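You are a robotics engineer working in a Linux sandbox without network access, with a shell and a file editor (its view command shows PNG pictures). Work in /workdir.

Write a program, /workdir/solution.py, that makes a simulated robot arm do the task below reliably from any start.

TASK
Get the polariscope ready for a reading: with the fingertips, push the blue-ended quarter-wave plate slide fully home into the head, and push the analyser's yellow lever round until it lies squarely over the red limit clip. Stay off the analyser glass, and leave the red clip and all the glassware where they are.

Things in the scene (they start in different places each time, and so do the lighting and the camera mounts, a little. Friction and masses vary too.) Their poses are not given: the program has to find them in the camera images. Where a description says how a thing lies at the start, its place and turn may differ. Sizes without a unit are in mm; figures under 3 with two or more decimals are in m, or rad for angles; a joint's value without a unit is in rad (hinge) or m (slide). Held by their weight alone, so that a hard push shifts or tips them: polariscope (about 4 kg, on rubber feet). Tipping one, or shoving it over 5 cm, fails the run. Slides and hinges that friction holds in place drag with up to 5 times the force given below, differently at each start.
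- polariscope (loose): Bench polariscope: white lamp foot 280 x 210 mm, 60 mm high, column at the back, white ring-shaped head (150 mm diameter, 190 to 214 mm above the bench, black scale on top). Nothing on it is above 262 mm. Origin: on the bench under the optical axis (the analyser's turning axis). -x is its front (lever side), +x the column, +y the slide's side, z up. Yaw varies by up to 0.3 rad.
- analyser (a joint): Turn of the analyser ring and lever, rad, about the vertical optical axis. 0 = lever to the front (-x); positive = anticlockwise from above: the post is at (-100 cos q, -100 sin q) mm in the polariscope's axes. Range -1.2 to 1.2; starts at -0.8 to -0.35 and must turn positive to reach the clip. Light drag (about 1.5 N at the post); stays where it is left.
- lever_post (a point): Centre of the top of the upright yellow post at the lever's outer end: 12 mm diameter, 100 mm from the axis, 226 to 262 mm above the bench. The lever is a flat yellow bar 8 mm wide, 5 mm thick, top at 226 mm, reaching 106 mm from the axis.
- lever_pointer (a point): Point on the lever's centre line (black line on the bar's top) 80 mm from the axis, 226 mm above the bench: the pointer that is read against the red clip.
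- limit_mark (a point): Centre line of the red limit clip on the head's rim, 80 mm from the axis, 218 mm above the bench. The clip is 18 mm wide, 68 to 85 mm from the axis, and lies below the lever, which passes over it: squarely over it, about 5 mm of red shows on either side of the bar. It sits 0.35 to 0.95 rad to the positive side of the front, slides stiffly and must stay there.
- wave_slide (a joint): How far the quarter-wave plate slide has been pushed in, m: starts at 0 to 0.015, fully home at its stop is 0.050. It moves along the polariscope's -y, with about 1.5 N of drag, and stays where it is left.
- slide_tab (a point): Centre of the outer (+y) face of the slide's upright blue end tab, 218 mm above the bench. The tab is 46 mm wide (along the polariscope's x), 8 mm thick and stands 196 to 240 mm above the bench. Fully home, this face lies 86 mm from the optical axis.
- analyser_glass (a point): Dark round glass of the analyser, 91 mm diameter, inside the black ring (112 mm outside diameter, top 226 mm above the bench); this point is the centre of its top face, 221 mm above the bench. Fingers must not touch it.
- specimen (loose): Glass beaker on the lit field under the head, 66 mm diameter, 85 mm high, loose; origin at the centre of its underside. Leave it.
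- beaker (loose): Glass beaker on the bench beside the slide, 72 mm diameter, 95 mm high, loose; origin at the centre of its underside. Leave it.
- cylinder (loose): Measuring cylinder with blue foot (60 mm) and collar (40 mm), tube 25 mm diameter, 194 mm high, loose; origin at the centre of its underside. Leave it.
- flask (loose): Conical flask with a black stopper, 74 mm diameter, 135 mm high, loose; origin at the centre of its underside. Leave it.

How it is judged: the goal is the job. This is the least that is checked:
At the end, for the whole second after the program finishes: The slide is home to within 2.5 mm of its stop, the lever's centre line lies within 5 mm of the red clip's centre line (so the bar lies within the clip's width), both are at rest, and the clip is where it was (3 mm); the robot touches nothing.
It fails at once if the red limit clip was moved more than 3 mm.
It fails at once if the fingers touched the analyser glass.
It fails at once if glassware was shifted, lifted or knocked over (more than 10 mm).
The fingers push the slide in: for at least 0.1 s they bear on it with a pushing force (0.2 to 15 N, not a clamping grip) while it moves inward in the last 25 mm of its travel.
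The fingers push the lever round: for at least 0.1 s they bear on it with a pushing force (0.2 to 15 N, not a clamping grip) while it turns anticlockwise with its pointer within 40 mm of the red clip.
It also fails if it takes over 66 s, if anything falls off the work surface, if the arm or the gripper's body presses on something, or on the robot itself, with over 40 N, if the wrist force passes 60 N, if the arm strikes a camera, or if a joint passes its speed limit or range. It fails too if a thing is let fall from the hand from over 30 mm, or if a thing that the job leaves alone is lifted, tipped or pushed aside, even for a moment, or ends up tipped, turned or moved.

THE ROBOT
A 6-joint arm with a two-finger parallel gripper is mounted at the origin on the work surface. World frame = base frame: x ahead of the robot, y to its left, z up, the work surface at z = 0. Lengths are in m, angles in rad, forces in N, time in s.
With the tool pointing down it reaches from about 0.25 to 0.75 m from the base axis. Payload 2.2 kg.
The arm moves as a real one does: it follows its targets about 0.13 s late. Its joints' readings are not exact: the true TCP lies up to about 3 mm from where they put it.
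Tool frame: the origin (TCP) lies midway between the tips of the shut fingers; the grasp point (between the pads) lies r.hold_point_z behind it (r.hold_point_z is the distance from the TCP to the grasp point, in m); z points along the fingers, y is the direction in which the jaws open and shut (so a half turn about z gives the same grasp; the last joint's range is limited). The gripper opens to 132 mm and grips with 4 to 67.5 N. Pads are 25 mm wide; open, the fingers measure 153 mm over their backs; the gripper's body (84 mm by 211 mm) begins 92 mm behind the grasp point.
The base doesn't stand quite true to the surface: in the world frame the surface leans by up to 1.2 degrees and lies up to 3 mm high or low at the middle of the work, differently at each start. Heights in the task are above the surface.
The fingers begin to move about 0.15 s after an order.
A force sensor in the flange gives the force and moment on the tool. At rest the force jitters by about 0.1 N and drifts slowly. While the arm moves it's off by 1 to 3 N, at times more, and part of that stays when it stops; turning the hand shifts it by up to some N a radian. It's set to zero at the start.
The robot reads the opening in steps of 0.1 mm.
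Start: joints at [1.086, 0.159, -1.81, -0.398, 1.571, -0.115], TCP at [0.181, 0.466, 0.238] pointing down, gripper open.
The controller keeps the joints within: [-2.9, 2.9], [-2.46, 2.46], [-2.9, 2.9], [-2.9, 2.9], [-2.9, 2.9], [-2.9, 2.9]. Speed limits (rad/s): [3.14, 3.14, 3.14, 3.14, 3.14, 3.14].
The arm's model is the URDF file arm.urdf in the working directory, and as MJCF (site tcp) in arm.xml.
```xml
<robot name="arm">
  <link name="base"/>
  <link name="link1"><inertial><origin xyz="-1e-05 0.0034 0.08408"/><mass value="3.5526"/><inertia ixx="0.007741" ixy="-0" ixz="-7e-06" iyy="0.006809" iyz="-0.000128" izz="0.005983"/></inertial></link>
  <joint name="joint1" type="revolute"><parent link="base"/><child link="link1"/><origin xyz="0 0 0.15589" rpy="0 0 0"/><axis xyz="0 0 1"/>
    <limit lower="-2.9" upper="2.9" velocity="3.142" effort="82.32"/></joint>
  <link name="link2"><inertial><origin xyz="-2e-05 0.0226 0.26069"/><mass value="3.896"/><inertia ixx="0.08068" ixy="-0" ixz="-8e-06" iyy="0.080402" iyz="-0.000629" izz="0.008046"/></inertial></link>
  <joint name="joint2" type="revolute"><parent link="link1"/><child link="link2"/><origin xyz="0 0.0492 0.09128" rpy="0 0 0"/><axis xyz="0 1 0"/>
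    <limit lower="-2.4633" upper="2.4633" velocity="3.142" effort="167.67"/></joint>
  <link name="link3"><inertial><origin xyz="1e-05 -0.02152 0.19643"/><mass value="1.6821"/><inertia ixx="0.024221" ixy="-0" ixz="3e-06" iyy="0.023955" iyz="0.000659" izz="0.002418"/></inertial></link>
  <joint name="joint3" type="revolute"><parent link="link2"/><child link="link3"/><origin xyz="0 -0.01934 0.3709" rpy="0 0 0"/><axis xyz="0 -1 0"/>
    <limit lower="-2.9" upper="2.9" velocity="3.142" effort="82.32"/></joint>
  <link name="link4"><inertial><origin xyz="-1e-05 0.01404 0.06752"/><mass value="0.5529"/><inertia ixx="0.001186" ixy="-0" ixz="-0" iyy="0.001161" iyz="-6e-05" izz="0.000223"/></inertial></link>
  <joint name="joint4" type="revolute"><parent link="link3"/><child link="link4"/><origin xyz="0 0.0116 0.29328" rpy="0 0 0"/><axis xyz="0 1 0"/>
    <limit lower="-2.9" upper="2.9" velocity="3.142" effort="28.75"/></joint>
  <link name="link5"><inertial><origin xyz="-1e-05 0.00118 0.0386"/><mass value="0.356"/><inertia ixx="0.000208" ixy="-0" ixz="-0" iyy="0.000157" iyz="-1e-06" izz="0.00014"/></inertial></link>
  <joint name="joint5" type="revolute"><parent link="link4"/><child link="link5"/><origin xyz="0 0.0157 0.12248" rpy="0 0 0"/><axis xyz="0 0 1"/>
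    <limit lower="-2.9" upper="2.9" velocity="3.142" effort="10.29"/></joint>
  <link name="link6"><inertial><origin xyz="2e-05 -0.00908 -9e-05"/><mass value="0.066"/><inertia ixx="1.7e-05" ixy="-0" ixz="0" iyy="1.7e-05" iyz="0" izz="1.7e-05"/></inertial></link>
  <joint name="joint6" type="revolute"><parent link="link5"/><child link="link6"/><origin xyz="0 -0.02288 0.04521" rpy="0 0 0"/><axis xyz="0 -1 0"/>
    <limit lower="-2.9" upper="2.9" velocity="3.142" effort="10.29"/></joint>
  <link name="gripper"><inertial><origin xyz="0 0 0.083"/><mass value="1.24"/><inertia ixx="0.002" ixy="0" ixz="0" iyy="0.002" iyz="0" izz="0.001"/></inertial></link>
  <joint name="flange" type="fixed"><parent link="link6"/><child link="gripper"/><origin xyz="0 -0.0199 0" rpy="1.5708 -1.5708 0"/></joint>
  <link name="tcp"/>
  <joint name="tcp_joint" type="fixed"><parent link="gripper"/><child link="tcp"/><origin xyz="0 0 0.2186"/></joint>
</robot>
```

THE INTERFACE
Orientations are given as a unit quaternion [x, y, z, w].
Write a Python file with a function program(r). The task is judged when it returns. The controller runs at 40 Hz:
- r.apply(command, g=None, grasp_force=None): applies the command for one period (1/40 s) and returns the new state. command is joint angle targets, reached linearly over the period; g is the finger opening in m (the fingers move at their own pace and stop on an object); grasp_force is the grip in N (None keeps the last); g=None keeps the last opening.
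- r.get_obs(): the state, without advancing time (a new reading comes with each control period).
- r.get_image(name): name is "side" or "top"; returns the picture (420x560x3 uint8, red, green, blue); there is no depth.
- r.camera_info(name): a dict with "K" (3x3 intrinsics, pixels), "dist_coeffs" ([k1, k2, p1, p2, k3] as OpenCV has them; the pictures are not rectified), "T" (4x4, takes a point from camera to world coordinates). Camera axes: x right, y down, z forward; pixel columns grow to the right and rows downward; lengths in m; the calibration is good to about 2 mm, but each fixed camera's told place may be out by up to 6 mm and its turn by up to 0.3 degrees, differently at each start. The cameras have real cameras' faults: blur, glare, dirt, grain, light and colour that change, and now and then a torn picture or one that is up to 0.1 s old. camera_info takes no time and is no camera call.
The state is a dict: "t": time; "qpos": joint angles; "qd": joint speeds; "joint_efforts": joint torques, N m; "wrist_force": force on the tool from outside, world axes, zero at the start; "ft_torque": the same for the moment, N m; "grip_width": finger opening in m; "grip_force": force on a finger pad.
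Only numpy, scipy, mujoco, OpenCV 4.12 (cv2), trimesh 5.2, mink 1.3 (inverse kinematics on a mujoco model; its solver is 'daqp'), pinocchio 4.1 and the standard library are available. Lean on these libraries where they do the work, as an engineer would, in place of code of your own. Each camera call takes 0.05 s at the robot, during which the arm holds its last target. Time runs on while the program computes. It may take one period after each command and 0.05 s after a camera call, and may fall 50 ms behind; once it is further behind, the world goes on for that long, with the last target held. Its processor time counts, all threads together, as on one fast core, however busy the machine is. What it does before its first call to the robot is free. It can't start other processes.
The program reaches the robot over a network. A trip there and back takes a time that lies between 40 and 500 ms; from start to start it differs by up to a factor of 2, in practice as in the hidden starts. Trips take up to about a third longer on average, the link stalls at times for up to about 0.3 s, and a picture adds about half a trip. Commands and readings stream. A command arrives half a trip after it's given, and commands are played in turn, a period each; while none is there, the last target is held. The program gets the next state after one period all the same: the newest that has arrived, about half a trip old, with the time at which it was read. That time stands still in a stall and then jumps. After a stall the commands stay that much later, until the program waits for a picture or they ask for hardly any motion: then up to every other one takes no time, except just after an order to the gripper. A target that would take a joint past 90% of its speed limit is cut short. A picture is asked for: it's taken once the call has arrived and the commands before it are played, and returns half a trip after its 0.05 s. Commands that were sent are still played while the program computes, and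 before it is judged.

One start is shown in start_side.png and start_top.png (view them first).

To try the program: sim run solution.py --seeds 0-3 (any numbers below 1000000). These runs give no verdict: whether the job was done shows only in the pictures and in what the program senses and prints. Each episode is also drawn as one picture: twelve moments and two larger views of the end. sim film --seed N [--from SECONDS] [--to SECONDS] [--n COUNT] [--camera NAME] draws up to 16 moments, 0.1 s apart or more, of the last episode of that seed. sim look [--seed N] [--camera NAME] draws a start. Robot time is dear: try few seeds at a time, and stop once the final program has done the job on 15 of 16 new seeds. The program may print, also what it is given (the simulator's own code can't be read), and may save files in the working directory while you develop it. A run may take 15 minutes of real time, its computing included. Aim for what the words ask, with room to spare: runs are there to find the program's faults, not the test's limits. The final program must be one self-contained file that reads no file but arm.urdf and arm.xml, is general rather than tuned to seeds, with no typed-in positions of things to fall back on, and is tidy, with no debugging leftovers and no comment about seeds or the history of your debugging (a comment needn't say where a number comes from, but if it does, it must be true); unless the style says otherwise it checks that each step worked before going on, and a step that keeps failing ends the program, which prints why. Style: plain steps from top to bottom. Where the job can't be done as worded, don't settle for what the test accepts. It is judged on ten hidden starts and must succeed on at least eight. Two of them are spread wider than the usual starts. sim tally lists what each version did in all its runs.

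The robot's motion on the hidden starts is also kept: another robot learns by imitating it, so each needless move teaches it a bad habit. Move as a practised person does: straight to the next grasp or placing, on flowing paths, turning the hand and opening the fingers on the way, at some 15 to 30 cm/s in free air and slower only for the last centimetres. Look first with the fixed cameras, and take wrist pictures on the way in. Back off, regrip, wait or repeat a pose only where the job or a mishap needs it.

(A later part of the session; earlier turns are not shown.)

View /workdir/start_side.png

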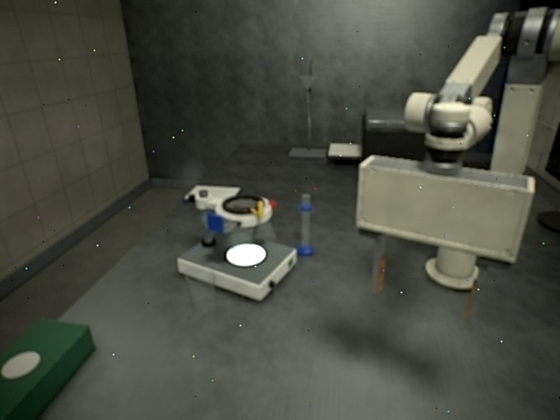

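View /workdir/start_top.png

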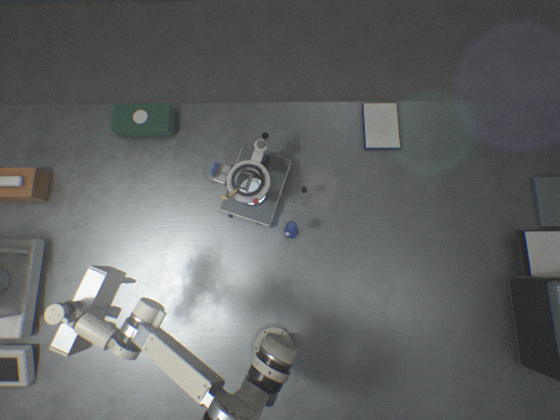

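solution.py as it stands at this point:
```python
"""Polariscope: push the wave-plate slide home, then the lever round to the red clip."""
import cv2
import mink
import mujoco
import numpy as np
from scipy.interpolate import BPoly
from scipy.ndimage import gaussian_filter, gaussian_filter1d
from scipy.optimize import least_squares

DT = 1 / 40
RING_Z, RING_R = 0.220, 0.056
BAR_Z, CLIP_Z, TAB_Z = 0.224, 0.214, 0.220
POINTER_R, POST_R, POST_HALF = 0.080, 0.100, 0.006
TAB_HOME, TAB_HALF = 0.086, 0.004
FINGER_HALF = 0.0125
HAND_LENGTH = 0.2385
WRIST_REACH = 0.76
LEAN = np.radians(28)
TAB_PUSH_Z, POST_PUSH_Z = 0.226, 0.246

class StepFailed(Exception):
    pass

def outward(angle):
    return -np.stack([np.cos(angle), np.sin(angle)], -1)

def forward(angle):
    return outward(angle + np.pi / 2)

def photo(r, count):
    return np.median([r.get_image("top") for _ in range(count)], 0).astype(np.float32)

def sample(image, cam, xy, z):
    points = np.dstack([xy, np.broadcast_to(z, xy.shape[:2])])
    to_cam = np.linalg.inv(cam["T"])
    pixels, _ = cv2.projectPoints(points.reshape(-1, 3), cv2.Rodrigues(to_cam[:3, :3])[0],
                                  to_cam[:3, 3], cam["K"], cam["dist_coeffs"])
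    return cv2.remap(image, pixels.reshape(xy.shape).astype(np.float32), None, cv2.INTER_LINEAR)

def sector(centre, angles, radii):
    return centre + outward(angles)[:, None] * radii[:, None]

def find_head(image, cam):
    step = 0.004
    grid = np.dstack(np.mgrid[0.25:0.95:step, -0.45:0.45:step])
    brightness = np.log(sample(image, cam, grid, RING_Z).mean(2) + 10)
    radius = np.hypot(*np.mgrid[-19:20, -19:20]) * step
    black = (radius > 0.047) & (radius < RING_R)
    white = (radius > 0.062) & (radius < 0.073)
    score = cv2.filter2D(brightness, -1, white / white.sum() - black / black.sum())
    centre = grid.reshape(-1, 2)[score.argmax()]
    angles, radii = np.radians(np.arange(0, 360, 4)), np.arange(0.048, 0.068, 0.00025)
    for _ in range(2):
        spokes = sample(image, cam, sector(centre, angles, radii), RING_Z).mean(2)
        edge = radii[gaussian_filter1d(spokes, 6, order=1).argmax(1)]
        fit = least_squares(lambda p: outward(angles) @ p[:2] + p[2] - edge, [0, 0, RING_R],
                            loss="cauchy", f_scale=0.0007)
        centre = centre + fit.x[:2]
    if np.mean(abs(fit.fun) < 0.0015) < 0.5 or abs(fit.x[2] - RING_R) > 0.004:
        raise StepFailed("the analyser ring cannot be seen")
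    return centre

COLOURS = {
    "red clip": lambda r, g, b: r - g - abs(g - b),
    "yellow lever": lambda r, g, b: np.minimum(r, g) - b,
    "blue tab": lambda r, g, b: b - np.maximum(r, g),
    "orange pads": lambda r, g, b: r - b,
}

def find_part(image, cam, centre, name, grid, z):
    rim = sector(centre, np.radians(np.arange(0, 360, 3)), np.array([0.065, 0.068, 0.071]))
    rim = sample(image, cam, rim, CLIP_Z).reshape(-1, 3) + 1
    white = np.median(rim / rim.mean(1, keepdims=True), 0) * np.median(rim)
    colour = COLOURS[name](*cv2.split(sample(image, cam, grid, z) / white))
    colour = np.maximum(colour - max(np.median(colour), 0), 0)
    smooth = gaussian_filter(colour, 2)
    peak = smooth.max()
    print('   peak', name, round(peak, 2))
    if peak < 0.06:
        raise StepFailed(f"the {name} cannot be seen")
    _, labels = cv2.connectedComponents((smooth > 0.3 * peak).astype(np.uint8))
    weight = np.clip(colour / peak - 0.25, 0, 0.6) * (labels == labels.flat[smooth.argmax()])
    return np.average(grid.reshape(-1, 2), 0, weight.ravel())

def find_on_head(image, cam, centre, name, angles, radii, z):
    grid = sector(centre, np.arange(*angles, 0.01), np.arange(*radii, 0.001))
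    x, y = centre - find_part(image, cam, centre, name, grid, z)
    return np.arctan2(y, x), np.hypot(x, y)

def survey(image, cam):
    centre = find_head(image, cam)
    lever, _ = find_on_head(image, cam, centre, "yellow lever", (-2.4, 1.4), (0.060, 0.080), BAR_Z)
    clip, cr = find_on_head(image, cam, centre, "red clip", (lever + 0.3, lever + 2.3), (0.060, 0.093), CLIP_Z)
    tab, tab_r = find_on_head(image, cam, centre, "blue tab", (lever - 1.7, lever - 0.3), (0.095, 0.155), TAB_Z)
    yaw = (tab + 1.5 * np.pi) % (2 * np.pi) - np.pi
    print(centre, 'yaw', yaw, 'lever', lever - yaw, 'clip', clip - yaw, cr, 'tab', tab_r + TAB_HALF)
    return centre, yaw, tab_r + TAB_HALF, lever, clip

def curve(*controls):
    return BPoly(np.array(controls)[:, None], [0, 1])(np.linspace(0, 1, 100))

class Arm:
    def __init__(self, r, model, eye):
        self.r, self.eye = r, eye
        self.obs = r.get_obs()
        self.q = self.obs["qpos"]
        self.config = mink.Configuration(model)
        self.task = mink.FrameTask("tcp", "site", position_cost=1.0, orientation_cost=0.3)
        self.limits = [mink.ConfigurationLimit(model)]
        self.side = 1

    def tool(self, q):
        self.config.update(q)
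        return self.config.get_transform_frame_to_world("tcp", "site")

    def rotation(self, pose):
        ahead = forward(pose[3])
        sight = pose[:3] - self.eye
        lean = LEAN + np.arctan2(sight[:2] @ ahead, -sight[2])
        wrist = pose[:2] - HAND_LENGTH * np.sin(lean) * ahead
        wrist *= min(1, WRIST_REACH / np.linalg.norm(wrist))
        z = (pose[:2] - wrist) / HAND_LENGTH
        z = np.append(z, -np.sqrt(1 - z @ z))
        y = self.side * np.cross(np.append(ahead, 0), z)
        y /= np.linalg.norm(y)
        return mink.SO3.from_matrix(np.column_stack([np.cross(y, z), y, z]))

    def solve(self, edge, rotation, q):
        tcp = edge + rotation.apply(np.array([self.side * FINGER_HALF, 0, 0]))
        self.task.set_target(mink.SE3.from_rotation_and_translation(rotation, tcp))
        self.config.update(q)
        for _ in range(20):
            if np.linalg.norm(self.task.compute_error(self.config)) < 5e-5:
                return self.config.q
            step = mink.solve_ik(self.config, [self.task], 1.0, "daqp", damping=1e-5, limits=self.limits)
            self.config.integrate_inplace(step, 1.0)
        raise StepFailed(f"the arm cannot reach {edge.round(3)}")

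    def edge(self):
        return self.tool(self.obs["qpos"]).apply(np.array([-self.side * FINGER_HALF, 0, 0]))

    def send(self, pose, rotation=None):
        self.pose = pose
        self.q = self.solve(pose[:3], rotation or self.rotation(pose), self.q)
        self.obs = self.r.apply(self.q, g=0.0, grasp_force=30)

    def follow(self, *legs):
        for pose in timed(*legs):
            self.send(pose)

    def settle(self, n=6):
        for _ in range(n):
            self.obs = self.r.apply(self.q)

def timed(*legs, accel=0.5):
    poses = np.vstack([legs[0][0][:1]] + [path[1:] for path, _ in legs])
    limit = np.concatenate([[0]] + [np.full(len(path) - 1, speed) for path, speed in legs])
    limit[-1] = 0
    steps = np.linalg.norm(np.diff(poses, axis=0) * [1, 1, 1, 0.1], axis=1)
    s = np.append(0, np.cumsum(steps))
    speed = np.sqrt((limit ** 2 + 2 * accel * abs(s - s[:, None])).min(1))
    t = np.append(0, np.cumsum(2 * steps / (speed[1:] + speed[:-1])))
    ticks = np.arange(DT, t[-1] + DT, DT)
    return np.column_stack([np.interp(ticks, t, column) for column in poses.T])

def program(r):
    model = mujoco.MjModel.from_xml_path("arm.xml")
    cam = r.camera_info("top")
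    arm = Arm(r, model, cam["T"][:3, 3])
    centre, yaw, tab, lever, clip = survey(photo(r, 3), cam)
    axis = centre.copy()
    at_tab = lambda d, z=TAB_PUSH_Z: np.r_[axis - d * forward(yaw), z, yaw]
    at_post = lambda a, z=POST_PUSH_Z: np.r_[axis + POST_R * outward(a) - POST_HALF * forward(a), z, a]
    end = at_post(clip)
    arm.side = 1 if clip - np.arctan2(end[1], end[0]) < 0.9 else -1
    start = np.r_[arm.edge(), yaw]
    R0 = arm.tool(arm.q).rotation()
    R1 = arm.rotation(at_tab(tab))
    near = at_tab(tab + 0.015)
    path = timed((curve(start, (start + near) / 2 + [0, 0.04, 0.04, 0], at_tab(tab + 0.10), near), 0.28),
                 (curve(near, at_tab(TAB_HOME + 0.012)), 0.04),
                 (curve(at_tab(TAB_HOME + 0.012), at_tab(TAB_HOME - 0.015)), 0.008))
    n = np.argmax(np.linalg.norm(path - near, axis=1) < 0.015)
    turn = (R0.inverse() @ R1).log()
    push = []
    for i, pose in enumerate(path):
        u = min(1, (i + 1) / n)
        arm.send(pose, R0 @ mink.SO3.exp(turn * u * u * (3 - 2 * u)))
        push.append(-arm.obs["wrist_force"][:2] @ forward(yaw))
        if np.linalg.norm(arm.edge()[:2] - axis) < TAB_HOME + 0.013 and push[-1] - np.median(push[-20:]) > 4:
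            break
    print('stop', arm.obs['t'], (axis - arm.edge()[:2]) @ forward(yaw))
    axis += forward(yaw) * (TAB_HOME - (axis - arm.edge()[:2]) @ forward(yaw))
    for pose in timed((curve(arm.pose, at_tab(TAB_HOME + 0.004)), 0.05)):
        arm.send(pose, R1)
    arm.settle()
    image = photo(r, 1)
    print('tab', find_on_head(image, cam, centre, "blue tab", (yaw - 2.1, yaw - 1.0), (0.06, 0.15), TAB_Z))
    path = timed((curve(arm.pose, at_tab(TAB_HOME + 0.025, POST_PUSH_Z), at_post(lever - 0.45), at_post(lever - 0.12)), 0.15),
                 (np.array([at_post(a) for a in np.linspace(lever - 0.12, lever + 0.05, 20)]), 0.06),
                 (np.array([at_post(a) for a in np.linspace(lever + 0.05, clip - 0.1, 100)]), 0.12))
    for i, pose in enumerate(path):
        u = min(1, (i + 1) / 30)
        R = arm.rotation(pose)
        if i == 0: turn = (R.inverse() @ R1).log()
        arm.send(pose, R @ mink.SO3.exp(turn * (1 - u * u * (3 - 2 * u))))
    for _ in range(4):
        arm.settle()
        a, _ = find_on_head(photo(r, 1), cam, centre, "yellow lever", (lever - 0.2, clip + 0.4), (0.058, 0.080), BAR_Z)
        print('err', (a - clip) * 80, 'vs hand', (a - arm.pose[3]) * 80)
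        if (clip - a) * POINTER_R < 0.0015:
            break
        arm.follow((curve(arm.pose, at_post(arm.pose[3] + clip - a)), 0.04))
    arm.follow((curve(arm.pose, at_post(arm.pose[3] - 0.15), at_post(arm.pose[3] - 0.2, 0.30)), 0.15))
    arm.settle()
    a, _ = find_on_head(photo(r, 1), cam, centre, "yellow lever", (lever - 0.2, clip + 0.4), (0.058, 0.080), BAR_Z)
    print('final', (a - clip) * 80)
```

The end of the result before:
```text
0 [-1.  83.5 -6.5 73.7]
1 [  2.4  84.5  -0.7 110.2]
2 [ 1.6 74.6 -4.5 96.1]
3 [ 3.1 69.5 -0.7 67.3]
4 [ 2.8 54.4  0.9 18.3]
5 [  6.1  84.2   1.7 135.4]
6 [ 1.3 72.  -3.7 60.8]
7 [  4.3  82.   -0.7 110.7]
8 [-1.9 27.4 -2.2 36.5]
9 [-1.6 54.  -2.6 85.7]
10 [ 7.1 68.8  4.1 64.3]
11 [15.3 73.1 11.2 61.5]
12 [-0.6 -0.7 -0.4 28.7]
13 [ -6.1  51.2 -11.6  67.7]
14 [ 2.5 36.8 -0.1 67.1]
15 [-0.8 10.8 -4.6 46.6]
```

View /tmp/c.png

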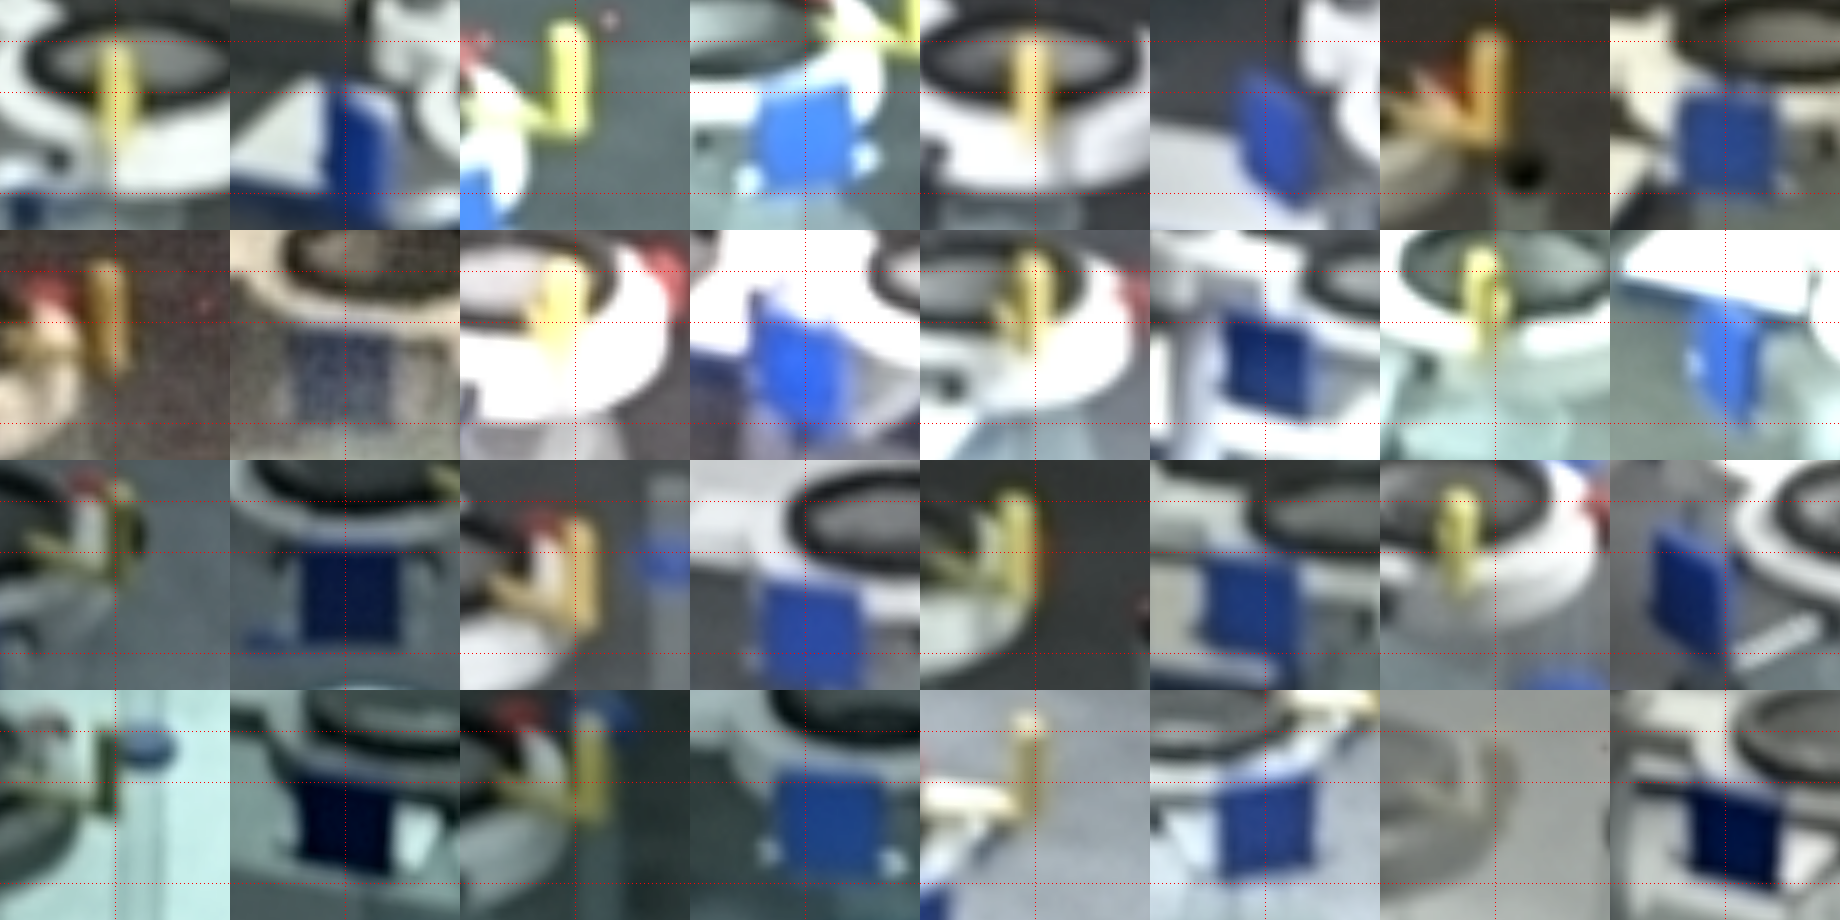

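```bash
cd /workdir; cat > solution.py <<'E'
"""Polariscope: push the wave-plate slide home, then the lever round to the red clip.

Both pushes are made with the tip edge of the shut fingers. The hand leans back from the
push, so that the top camera sees what is being pushed. The slide's stop is found by feel
and the lever is lined up by sight.

Lengths are in m. An angle is a turn about the vertical in the world frame: at 0 a lever
points along -x and is pushed along -y.
"""
import cv2
import mink
import mujoco
import numpy as np
from scipy.interpolate import BPoly, CubicHermiteSpline
from scipy.ndimage import gaussian_filter, gaussian_filter1d
from scipy.optimize import least_squares

# The polariscope
RING_R, POINTER_R, POST_R = 0.056, 0.080, 0.100
POST_HALF, TAB_HALF = 0.006, 0.004      # half thicknesses
TAB_HOME = 0.086                        # axis to the tab's outer face, slide home
RING_Z, BAR_Z, CLIP_Z, TAB_Z, POST_Z = 0.220, 0.224, 0.213, 0.220, 0.250  # heights looked at

# The robot
DT = 1 / 40
FINGER_HALF = 0.0125                    # TCP to the pushing edge of the fingertips
HAND_LENGTH = 0.2385                    # wrist centre to TCP
WRIST_REACH = 0.76                      # furthest the wrist centre goes from the base axis

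# The pushes
LEAN = np.radians(28)                   # of the hand from the top camera's line of sight
TAB_PUSH_Z, POST_PUSH_Z = 0.224, 0.246
TAB_SLOPE = 0.12                        # pushing downhill, friction holds the instrument down
FAST, TURN, PUSH, SLOW, CREEP = 0.30, 0.18, 0.045, 0.03, 0.008  # speeds, m/s
SIGHT_ERROR = 0.012                     # allowance for the cameras' and the arm's errors
STOP_FORCE = 3.0                        # N over the slide's drag that marks its stop
LEVER_AIM, LEVER_OK = 0.0012, 0.003     # pointer to clip: pushed to within, accepted within

COLOURS = {
    "red clip": lambda r, g, b: r - g - abs(g - b),
    "yellow lever": lambda r, g, b: np.minimum(r, g) - b,
    "blue tab": lambda r, g, b: b - np.maximum(r, g),
}


class StepFailed(Exception):
    """A step did not work; the message says why."""


def outward(angle):
    """Direction in which a lever at this angle points."""
    return -np.stack([np.cos(angle), np.sin(angle)], -1)


def forward(angle):
    """Direction in which a lever at this angle is pushed."""
    return outward(angle + np.pi / 2)


# ---------------------------------------------------------------- seeing

class Camera:
    """A fixed camera and its latest picture."""

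    def __init__(self, r, name):
        self.r, self.name = r, name
        self.info = r.camera_info(name)
        self.place = self.info["T"][:3, 3]
        self.image = None

    def look(self, measure, *args, frames=1):
        """Take a picture and measure in it; if that fails, try the median of more frames."""
        for count in (frames, 3, 7):
            shots = [self.r.get_image(self.name) for _ in range(count)]
            self.image = np.median(shots, 0).astype(np.float32)
            try:
                return measure(self, *args)
            except StepFailed as error:
                failure = error
        raise failure

    def sample(self, xy, z):
        """The picture's colours at a 2D array of world points."""
        points = np.dstack([xy, np.broadcast_to(z, xy.shape[:2])]).reshape(-1, 3)
        to_camera = np.linalg.inv(self.info["T"])
        pixels, _ = cv2.projectPoints(points, cv2.Rodrigues(to_camera[:3, :3])[0], to_camera[:3, 3],
                                      self.info["K"], self.info["dist_coeffs"])
        return cv2.remap(self.image, np.float32(pixels.reshape(xy.shape)), None, cv2.INTER_LINEAR)


def sector(centre, angles, radii):
    return centre + outward(angles)[:, None] * radii[:, None]


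def find_head(camera):
    """Rough place of the optical axis: the best match to a black ring inside a white one."""
    step = 0.004
    grid = np.dstack(np.mgrid[0.25:0.95:step, -0.45:0.45:step])
    brightness = np.log(camera.sample(grid, RING_Z).mean(2) + 10)
    radius = np.hypot(*np.mgrid[-19:20, -19:20]) * step
    black = (radius > 0.047) & (radius < RING_R)
    white = (radius > 0.062) & (radius < 0.073)
    score = cv2.filter2D(brightness, -1, white / white.sum() - black / black.sum())
    return grid.reshape(-1, 2)[score.argmax()]


def ring_edge(camera, centre, angles):
    """Radius of the black ring's outer edge at each angle."""
    radii = np.arange(0.048, 0.068, 0.00025)
    spokes = camera.sample(sector(centre, angles, radii), RING_Z).mean(2)
    return radii[gaussian_filter1d(spokes, 6, order=1).argmax(1)]


def fit_ring(camera, centre):
    """The optical axis, from a circle fitted to the ring's edge."""
    angles = np.radians(np.arange(0, 360, 4))
    for _ in range(2):
        edge = ring_edge(camera, centre, angles)
        fit = least_squares(lambda p: outward(angles) @ p[:2] + p[2] - edge, [0, 0, RING_R],
                            loss="cauchy", f_scale=0.0007)
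        centre = centre + fit.x[:2]
    if np.mean(abs(fit.fun) < 0.0015) < 0.4 or abs(fit.x[2] - RING_R) > 0.004:
        raise StepFailed("the analyser ring cannot be seen")
    return centre


def find_colour(camera, centre, name, grid, z):
    """Centre (x, y) of a part's patch of colour on a grid; the head's rim serves as white."""
    rim = sector(centre, np.radians(np.arange(0, 360, 3)), np.array([0.065, 0.068, 0.071]))
    rim = camera.sample(rim, CLIP_Z).reshape(-1, 3) + 1
    white = np.median(rim / rim.mean(1, keepdims=True), 0) * np.median(rim)
    colour = COLOURS[name](*cv2.split(camera.sample(grid, z) / white))
    colour = np.maximum(colour - max(np.percentile(colour, 35), 0), 0)
    smooth = gaussian_filter(colour, 2)
    peak = smooth.max()
    if peak < 0.06:
        raise StepFailed(f"the {name} cannot be seen")
    _, labels = cv2.connectedComponents(np.uint8(smooth > 0.35 * peak))
    weight = np.clip(colour / peak - 0.3, 0, 0.5) * (labels == labels.flat[smooth.argmax()])
    return np.average(grid.reshape(-1, 2), 0, weight.ravel())


def find_part(camera, centre, name, angles, radii, z):
    """Angle and radius of a coloured part, sought from above within the given ranges."""
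    grid = sector(centre, np.arange(*angles, 0.01), np.arange(*radii, 0.001))
    offset = find_colour(camera, centre, name, grid, z) - centre
    middle = np.mean(angles)
    angle = middle + np.arctan2(offset @ forward(middle), offset @ outward(middle))
    return angle, np.linalg.norm(offset)


def find_lever(camera, centre, angles):
    return find_part(camera, centre, "yellow lever", angles, (0.058, 0.080), BAR_Z)[0]


def find_slide(camera, centre, yaws, radii):
    """The polariscope's yaw, and the distance of the tab's outer face from the axis."""
    angles = np.array(yaws) - np.pi / 2
    angle, radius = find_part(camera, centre, "blue tab", angles, radii, TAB_Z)
    return angle + np.pi / 2, radius + TAB_HALF


def survey(camera):
    """Axis, yaw, tab distance, lever angle and clip angle, as seen from above."""
    centre = fit_ring(camera, find_head(camera))
    lever = find_lever(camera, centre, (-2.4, 1.4))
    clip, _ = find_part(camera, centre, "red clip", (lever + 0.3, lever + 2.3),
                        (0.060, 0.093), CLIP_Z)
    yaw, tab = find_slide(camera, centre, (lever - 0.1, lever + 1.3), (0.100, 0.155))
    if not (0.2 < clip - yaw < 1.2 and 0.1 < yaw - lever < 1.2 and 0.110 < tab < 0.148):
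        raise StepFailed("the parts seen do not fit the polariscope")
    return centre, yaw, tab, lever, clip


def side_correction(camera, centre, parts):
    """Shift that meets the side camera halfway, across its view, on the parts it can see."""
    view = centre - camera.place[:2]
    across = np.array([-view[1], view[0]]) / np.linalg.norm(view)
    shifts = []
    for name, place, z, half_width in parts:
        up, along = np.mgrid[-0.008:0.008:0.001, -half_width:half_width:0.001]
        try:
            seen = find_colour(camera, centre, name, place + along[..., None] * across, z + up)
        except StepFailed:
            continue
        if np.linalg.norm(seen - place) < 1.5 * SIGHT_ERROR:
            shifts.append(seen - place)
    return np.mean(shifts, 0) / 2 if shifts else np.zeros(2)


def lever_gap(camera, centre, clip):
    """Distance that the pointer has still to go to the clip's centre line."""
    edge = ring_edge(camera, centre, clip + np.linspace(0.15, 1.2, 20))
    if np.median(abs(edge - RING_R)) > 0.004:
        raise StepFailed("the analyser ring is hidden or has shifted")
    return (clip - find_lever(camera, centre, (clip - 0.5, clip + 0.3))) * POINTER_R


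def check_job(camera, centre, yaw, clip):
    """Confirm that the slide is in and the lever over the clip; returns the lever's gap."""
    _, tab = find_slide(camera, centre, (yaw - 0.5, yaw + 0.5), (0.065, 0.145))
    if tab > TAB_HOME + 0.007:
        raise StepFailed(f"the slide looks {1000 * (tab - TAB_HOME):.0f} mm short of home")
    gap = lever_gap(camera, centre, clip)
    if abs(gap) > LEVER_OK:
        raise StepFailed(f"the lever lies {1000 * abs(gap):.1f} mm off the clip's centre line")
    return gap


# ---------------------------------------------------------------- moving

def hand_pose(xy, z, angle, eye):
    """Pose for a push along forward(angle), with the hand leaning out of the eye's view.

    A pose is the pushing edge's x, y, z, the angle, and the wrist's x, y from the TCP.
    """
    ahead = forward(angle)
    lean = LEAN + np.arctan2((xy - eye[:2]) @ ahead, eye[2] - z)
    wrist = xy - HAND_LENGTH * np.sin(lean) * ahead
    wrist *= min(1, WRIST_REACH / np.linalg.norm(wrist))
    return np.r_[xy, z, angle, wrist - xy]


def shifted(pose, xy, z=0.0):
    return pose + np.r_[xy, z, 0, 0, 0]


def curve(*poses):
    """Bezier curve with these control poses."""
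    return BPoly(np.array(poses)[:, None], [0, 1])(np.linspace(0, 1, 60))


def timed(*legs, accel=0.5):
    """A pose per control period along legs of (poses, speed), without stops between legs."""
    poses = np.vstack([legs[0][0][:1]] + [path[1:] for path, _ in legs])
    limit = np.concatenate([[0]] + [np.full(len(path) - 1, speed) for path, speed in legs])
    limit[-1] = 0
    steps = np.linalg.norm(np.diff(poses, axis=0) * [1, 1, 1, 0.1, 0.7, 0.7], axis=1)
    s = np.append(0, np.cumsum(steps))
    speed = np.sqrt((limit ** 2 + 2 * accel * abs(s - s[:, None])).min(1))
    t = np.append(0, np.cumsum(2 * steps / (speed[1:] + speed[:-1])))
    ticks = CubicHermiteSpline(t, s, speed)(np.minimum(np.arange(0, t[-1] + 3 * DT, DT), t[-1]))
    path = np.column_stack([np.interp(ticks, s, column) for column in poses.T])
    return gaussian_filter1d(path, 1.5, axis=0, mode="nearest")


class Arm:
    """Moves the shut fingers through poses; side (1 or -1) picks the tip edge that pushes."""

    def __init__(self, r, model, side):
        self.r, self.side = r, side
        self.config = mink.Configuration(model)
        self.task = mink.FrameTask("tcp", "site", position_cost=1.0, orientation_cost=0.3)
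        self.limits = [mink.ConfigurationLimit(model, min_distance_from_limits=0.03)]
        self.to_edge = mink.SE3.from_translation(np.array([-side * FINGER_HALF, 0, 0]))
        self.obs = r.get_obs()
        self.q = self.obs["qpos"]
        self.pose = self.measured()

    def measured(self):
        """The pose according to the latest joint readings."""
        self.config.update(self.obs["qpos"])
        frame = (self.config.get_transform_frame_to_world("tcp", "site") @ self.to_edge).as_matrix()
        x, y = self.side * frame[:2, 1]
        return np.r_[frame[:3, 3], np.arctan2(y, x), -HAND_LENGTH * frame[:2, 2]]

    def solve(self, pose):
        """Joint angles for a pose, near those last commanded."""
        z = -np.append(pose[4:], np.sqrt(HAND_LENGTH ** 2 - pose[4:] @ pose[4:])) / HAND_LENGTH
        y = self.side * np.cross(np.append(forward(pose[3]), 0), z)
        y /= np.linalg.norm(y)
        rotation = mink.SO3.from_matrix(np.column_stack([np.cross(y, z), y, z]))
        edge = mink.SE3.from_rotation_and_translation(rotation, pose[:3])
        self.task.set_target(edge @ self.to_edge.inverse())
        self.config.update(self.q)
        for _ in range(20):
            if np.linalg.norm(self.task.compute_error(self.config)) < 2e-5:
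                return self.config.q
            step = mink.solve_ik(self.config, [self.task], 1.0, "daqp", 1e-5, limits=self.limits)
            self.config.integrate_inplace(step, 1.0)
        raise StepFailed(f"the arm cannot reach {pose[:3].round(3)}")

    def send(self, pose):
        self.pose, self.q = pose, self.solve(pose)
        self.obs = self.r.apply(self.q, g=0.0, grasp_force=30)

    def follow(self, *legs):
        """Move along the legs and let the arm catch up with its target."""
        for pose in timed(*legs):
            self.send(pose)
        for _ in range(6):
            self.send(self.pose)


def push_slide_home(arm, home, travel):
    """Swing in behind the tab and push until the stop is felt; returns the pose measured there.

    home is the pose expected at the stop, travel how far the slide stands out.
    """
    ahead = forward(home[3])

    def before(distance):
        return shifted(home, -distance * ahead, TAB_SLOPE * distance)

    lined_up, near = before(travel + 0.10), before(travel + SIGHT_ERROR)
    midway = shifted((arm.pose + lined_up) / 2, [0, 0], 0.04)
    path = timed((curve(arm.pose, midway, lined_up, near), FAST),
                 (curve(near, before(SIGHT_ERROR)), PUSH),
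                 (curve(before(SIGHT_ERROR), before(-1.7 * SIGHT_ERROR)), CREEP))
    pushes = []
    for pose in path:
        read_at = arm.obs["t"]
        arm.send(pose)
        to_go = (home - arm.measured())[:2] @ ahead
        if to_go > 1.8 * SIGHT_ERROR:
            continue
        while to_go < SIGHT_ERROR and arm.obs["t"] == read_at:  # no creeping on stale readings
            arm.send(pose)
        pushes.append(-arm.obs["wrist_force"][:2] @ ahead)
        if len(pushes) > 6 and min(pushes[-2:]) > np.median(pushes[:-2]) + STOP_FORCE:
            return arm.measured()
    arm.follow((curve(arm.pose, near), TURN))
    raise StepFailed("the slide's stop was not felt")


# ---------------------------------------------------------------- the job

def do_job(r):
    model = mujoco.MjModel.from_xml_path("arm.xml")
    top, side = Camera(r, "top"), Camera(r, "side")

    # 1. Find the polariscope. centre is its axis as the top camera sees it; axis is the
    # best estimate of where the arm will meet it.
    centre, yaw, tab, lever, clip = top.look(survey, frames=3)
    parts = [("yellow lever", centre + POST_R * outward(lever), POST_Z, 0.028),
             ("blue tab", centre - (tab - TAB_HALF) * forward(yaw), TAB_Z, 0.045)]
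    axis = centre + side.look(side_correction, centre, parts)

    # 2. Push the slide home, with the tip edge that keeps the last joint within its range.
    bearing = np.arctan2(axis[1], axis[0])
    arm = Arm(r, model, side=1 if (lever + clip) / 2 - bearing < 0.1 else -1)
    home = hand_pose(axis - TAB_HOME * forward(yaw), TAB_PUSH_Z, yaw, top.place)
    stop = push_slide_home(arm, home, tab - TAB_HOME)
    axis += ((stop - home)[:2] @ forward(yaw)) * forward(yaw)
    overrun = (arm.pose - stop)[:2] @ forward(yaw)
    arm.send(shifted(arm.pose, -overrun * forward(yaw)))

    # 3. Curve round the tab to behind the post and sweep the lever to just short of the clip.
    def at_post(angle):
        edge = axis + POST_R * outward(angle) - POST_HALF * forward(angle)
        return hand_pose(edge, POST_PUSH_Z, angle, top.place)

    def arc(start, end):
        return np.array([at_post(angle) for angle in np.linspace(start, end, 40)])

    behind, short = lever - SIGHT_ERROR / POST_R, clip - 0.06
    off_tab = shifted(arm.pose, -0.03 * forward(yaw), 0.015)
    arm.follow((curve(arm.pose, off_tab, shifted(at_post(behind), -0.03 * forward(behind)),
                      at_post(behind)), TURN),
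               (arc(behind, lever + 0.05), TURN / 2),
               (arc(lever + 0.05, short - 0.06), TURN),
               (arc(short - 0.06, short), PUSH))

    # 4. See what is left to go and push the lever that much further.
    gap = top.look(lever_gap, centre, clip)
    for _ in range(5):
        if gap < LEVER_AIM:
            break
        arm.follow((arc(arm.pose[3], arm.pose[3] + min(gap, 0.012) / POINTER_R), SLOW))
        gap = top.look(lever_gap, centre, clip)

    # 5. Draw the hand away and check the result.
    back, out = -forward(clip), outward(clip)
    arm.follow((curve(arm.pose, shifted(arm.pose, 0.02 * back, 0.005),
                      shifted(arm.pose, 0.02 * back + 0.07 * out, 0.02)), TURN))
    gap = top.look(check_job, centre, yaw, clip)
    print(f"Done: slide home, lever {1000 * abs(gap):.1f} mm from the clip's centre line.")


def program(r):
    try:
        do_job(r)
    except StepFailed as error:
        print(f"Stopped: {error}.")
E
cat > dev/dbg.txt <<'E'

def _spy(n,f):
    g=globals()[n]
    def w(*a):
        v=g(*a); print(n,f(v,a)); return v
    globals()[n]=w
_spy('survey',lambda v,a:np.r_[v[0],v[1],v[2],v[3]-v[1],v[4]-v[1]].round(3))
_spy('side_correction',lambda v,a:(v*1e3).round(1))
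_spy('lever_gap',lambda v,a:round(v*1e3,1))
_spy('find_slide',lambda v,a:round(v[1]*1e3,1))
_spy('push_slide_home',lambda v,a:'%.1f t %.2f side %d'%((v-a[1])[:2]@forward(v[3])*1e3,a[0].obs['t'],a[0].side))
E
cat > dev/kin.py <<'E'
import sys; sys.path.insert(0,'.')
import solution as S,numpy as np,itertools,pickle
info=pickle.load(open('data/s0.pkl','rb'))['info']
class R:
    def __init__(s): s.Q=[np.array([1.086,.159,-1.81,-.398,1.571,-.115])]; s.f=np.zeros(3)
    def camera_info(s,n): return info[n]
    def get_obs(s): return dict(t=len(s.Q)/40,qpos=s.Q[-1],wrist_force=s.f)
    def apply(s,q,**k): s.Q.append(q); return s.get_obs()
send=S.Arm.send
def snd(a,p):
    a.r.f=np.r_[-S.forward(yaw),0]*10*((c-p[:2])@S.forward(yaw)<.086); send(a,p)
S.Arm.send=snd
def look(s,m,*a,frames=1):
    return {'survey':(c,yaw,.136,yaw+l,yaw+k),'side_correction':np.zeros(2)}.get(m.__name__,0.)
S.Camera.look=look
for c in [(.46,0),(.5,.2),(.5,-.25),(.62,0),(.76,0),(.7,.2),(.7,-.25)]:
  c=np.array(c)
  for yaw in (-.95,-.5,-.2,0,.2,.5,.95):
    res=[]
    for l,k in((-.8,.95),(-.35,.95),(-.8,.35)):
        r=R(); msg=[]; S.print=msg.append; S.program(r); Q=np.array(r.Q)
        if 'Done' not in msg[0]: print('   !!',l,k,msg,Q[-1].round(2))
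        res.append(np.r_[Q[:,2].min(),Q[:,2].max(),Q[:,3].min(),abs(Q[:,5]).max(),abs(np.diff(Q,axis=0)).max()*40])
    res=np.array(res); print(c,yaw,np.round([res[:,0].min(),res[:,1].max(),res[:,2].min(),res[:,3].max(),res[:,4].max()],2))
E
python3 dev/kin.py
```

```text
[0.46 0.  ] -0.95 [-2.15 -1.06 -0.4   1.3   1.34]
[0.46 0.  ] -0.5 [-2.47 -1.3  -0.74  1.9   1.38]
[0.46 0.  ] -0.2 [-2.67 -1.5  -1.19  2.5   1.6 ]
   !! -0.8 0.95 ['Stopped: the arm cannot reach [ 0.337 -0.118  0.266].'] [-0.35 -0.4  -2.74 -1.34  1.39 -2.87]
[0.46 0.  ] 0 [-2.74 -1.64 -1.49  2.87  1.7 ]
[0.46 0.  ] 0.2 [-2.75 -1.75 -1.72  2.5   1.71]
[0.46 0.  ] 0.5 [-2.71 -1.81 -1.81  2.22  1.71]
[0.46 0.  ] 0.95 [-2.73 -1.81 -1.81  1.74  1.71]
[0.5 0.2] -0.95 [-1.83 -0.62 -0.4   1.    1.34]
[0.5 0.2] -0.5 [-2.07 -0.85 -0.4   1.47  1.5 ]
[0.5 0.2] -0.2 [-2.27 -1.03 -0.67  1.82  1.52]
[0.5 0.2] 0 [-2.41 -1.16 -0.94  2.15  1.5 ]
[0.5 0.2] 0.2 [-2.53 -1.31 -1.26  2.49  1.77]
[0.5 0.2] 0.5 [-2.61 -1.55 -1.72  2.49  1.89]
[0.5 0.2] 0.95 [-2.59 -1.8  -2.    2.05  1.78]
[ 0.5  -0.25] -0.95 [-2.38 -0.79 -0.94  1.88  1.41]
[ 0.5  -0.25] -0.5 [-2.63 -1.29 -1.81  2.72  2.  ]
[ 0.5  -0.25] -0.2 [-2.58 -1.47 -2.04  2.42  2.01]
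[ 0.5  -0.25] 0 [-2.61 -1.57 -2.05  2.25  2.  ]
[ 0.5  -0.25] 0.2 [-2.63 -1.7  -2.05  2.07  2.  ]
[ 0.5  -0.25] 0.5 [-2.54 -1.81 -2.06  1.76  2.  ]
   !! -0.8 0.95 ['Stopped: the arm cannot reach [ 0.329 -0.086  0.243].'] [-0.24 -0.35 -2.86 -1.52  1.35  0.12]
   !! -0.35 0.95 ['Stopped: the arm cannot reach [ 0.329 -0.086  0.243].'] [-0.24 -0.35 -2.86 -1.52  1.35  0.12]
   !! -0.8 0.35 ['Stopped: the arm cannot reach [ 0.329 -0.086  0.243].'] [-0.24 -0.35 -2.86 -1.52  1.35  0.12]
[ 0.5  -0.25] 0.95 [-2.86 -1.81 -1.52  0.39  2.56]
   !! -0.8 0.95 ['Stopped: the arm cannot reach [0.721 0.149 0.244].'] [ 0.16  1.05 -0.21  0.41  1.52 -0.52]
   !! -0.35 0.95 ['Stopped: the arm cannot reach [0.721 0.149 0.244].'] [ 0.16  1.05 -0.21  0.41  1.52 -0.52]
   !! -0.8 0.35 ['Stopped: the arm cannot reach [0.721 0.149 0.244].'] [ 0.16  1.05 -0.21  0.41  1.52 -0.52]
[0.62 0.  ] -0.95 [-1.81 -0.21 -0.4   0.52  3.82]
[0.62 0.  ] -0.5 [-2.19 -0.48 -0.83  1.92  1.48]
[0.62 0.  ] -0.2 [-2.38 -0.88 -1.37  2.43  1.65]
[0.62 0.  ] 0 [-2.43 -1.13 -1.7   2.75  1.77]
[0.62 0.  ] 0.2 [-2.41 -1.32 -1.89  2.41  1.77]
[0.62 0.  ] 0.5 [-2.41 -1.47 -1.98  2.13  1.77]
[0.62 0.  ] 0.95 [-2.36 -1.74 -1.97  1.68  1.77]
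   !! -0.8 0.95 ['Stopped: the arm cannot reach [0.841 0.153 0.245].'] [ 0.14  1.18 -0.16 -0.03  1.53 -0.57]
   !! -0.35 0.95 ['Stopped: the arm cannot reach [0.841 0.153 0.245].'] [ 0.14  1.18 -0.16 -0.03  1.53 -0.57]
   !! -0.8 0.35 ['Stopped: the arm cannot reach [0.841 0.153 0.245].'] [ 0.14  1.18 -0.16 -0.03  1.53 -0.57]
[0.76 0.  ] -0.95 [-1.81 -0.16 -0.44  0.57  4.5 ]
   !! -0.8 0.95 ['Stopped: the arm cannot reach [0.806 0.187 0.241].'] [ 0.22  1.17 -0.14  0.11  1.44 -0.87]
   !! -0.35 0.95 ['Stopped: the arm cannot reach [0.806 0.187 0.241].'] [ 0.22  1.17 -0.14  0.11  1.44 -0.87]
   !! -0.8 0.35 ['Stopped: the arm cannot reach [0.806 0.187 0.241].'] [ 0.22  1.17 -0.14  0.11  1.44 -0.87]
[0.76 0.  ] -0.5 [-1.81 -0.14 -0.4   0.87  4.02]
[0.76 0.  ] -0.2 [-1.98 -0.06 -1.37  2.42  1.76]
[0.76 0.  ] 0 [-2.01 -0.34 -1.68  2.72  1.83]
[0.76 0.  ] 0.2 [-1.98 -0.62 -1.85  2.36  1.83]
[0.76 0.  ] 0.5 [-2.   -0.84 -1.91  2.08  1.83]
[0.76 0.  ] 0.95 [-2.05 -1.2  -1.9   1.65  1.83]
   !! -0.8 0.95 ['Stopped: the arm cannot reach [0.747 0.345 0.249].'] [ 0.38  1.12 -0.21  0.07  1.56 -0.36]
   !! -0.35 0.95 ['Stopped: the arm cannot reach [0.747 0.345 0.249].'] [ 0.38  1.12 -0.21  0.07  1.56 -0.36]
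   !! -0.8 0.35 ['Stopped: the arm cannot reach [0.747 0.345 0.249].'] [ 0.38  1.12 -0.21  0.07  1.56 -0.36]
[0.7 0.2] -0.95 [-1.81 -0.21 -0.4   0.36  4.05]
   !! -0.8 0.95 ['Stopped: the arm cannot reach [0.703 0.392 0.248].'] [ 0.46  1.11 -0.19  0.16  1.54 -0.63]
   !! -0.35 0.95 ['Stopped: the arm cannot reach [0.703 0.392 0.248].'] [ 0.46  1.11 -0.19  0.16  1.54 -0.63]
   !! -0.8 0.35 ['Stopped: the arm cannot reach [0.703 0.392 0.248].'] [ 0.46  1.11 -0.19  0.16  1.54 -0.63]
[0.7 0.2] -0.5 [-1.81 -0.19 -0.4   0.63  4.11]
   !! -0.8 0.95 ['Stopped: the arm cannot reach [0.673 0.404 0.245].'] [ 0.52  1.12 -0.13  0.29  1.48 -0.83]
   !! -0.35 0.95 ['Stopped: the arm cannot reach [0.673 0.404 0.245].'] [ 0.52  1.12 -0.13  0.29  1.48 -0.83]
   !! -0.8 0.35 ['Stopped: the arm cannot reach [0.673 0.404 0.245].'] [ 0.52  1.12 -0.13  0.29  1.48 -0.83]
[0.7 0.2] -0.2 [-1.81 -0.13 -0.4   0.83  4.75]
   !! -0.8 0.95 ['Stopped: the arm cannot reach [0.654 0.4   0.243].'] [ 0.54  1.14 -0.06  0.4   1.43 -0.98]
   !! -0.35 0.95 ['Stopped: the arm cannot reach [0.654 0.4   0.243].'] [ 0.54  1.14 -0.06  0.4   1.43 -0.98]
   !! -0.8 0.35 ['Stopped: the arm cannot reach [0.654 0.4   0.243].'] [ 0.54  1.14 -0.06  0.4   1.43 -0.98]
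[0.7 0.2] 0 [-1.81 -0.06 -0.4   0.98  5.74]
[0.7 0.2] 0.2 [-2.09 -0.12 -1.53  2.61  1.75]
[0.7 0.2] 0.5 [-2.08 -0.93 -1.87  2.33  1.77]
[0.7 0.2] 0.95 [-2.1  -1.16 -1.94  1.9   1.77]
   !! -0.8 0.95 ['Stopped: the arm cannot reach [ 0.81  -0.099  0.241].'] [-0.13  1.15 -0.14  0.15  1.43 -0.8 ]
   !! -0.35 0.95 ['Stopped: the arm cannot reach [ 0.81  -0.099  0.241].'] [-0.13  1.15 -0.14  0.15  1.43 -0.8 ]
   !! -0.8 0.35 ['Stopped: the arm cannot reach [ 0.81  -0.099  0.241].'] [-0.13  1.15 -0.14  0.15  1.43 -0.8 ]
[ 0.7  -0.25] -0.95 [-1.84 -0.14 -0.4   0.8   4.59]
   !! -0.8 0.95 ['Stopped: the arm cannot reach [ 0.77  -0.082  0.237].'] [-0.05  1.15 -0.13  0.34  1.23 -1.1 ]
   !! -0.35 0.95 ['Stopped: the arm cannot reach [ 0.771 -0.086  0.236].'] [-0.05  1.17 -0.09  0.36  1.23  1.96]
   !! -0.8 0.35 ['Stopped: the arm cannot reach [ 0.77  -0.082  0.237].'] [-0.05  1.15 -0.13  0.34  1.23 -1.1 ]
[ 0.7  -0.25] -0.5 [-1.82 -0.09 -0.4   1.96  2.96]
[ 0.7  -0.25] -0.2 [-2.06 -0.58 -1.91  2.44  1.93]
[ 0.7  -0.25] 0 [-2.04 -0.74 -1.96  2.26  1.93]
[ 0.7  -0.25] 0.2 [-2.08 -0.89 -1.94  2.09  1.93]
[ 0.7  -0.25] 0.5 [-2.03 -1.16 -1.95  1.8   1.93]
[ 0.7  -0.25] 0.95 [-2.5  -1.07 -2.05  1.25  1.64]
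```

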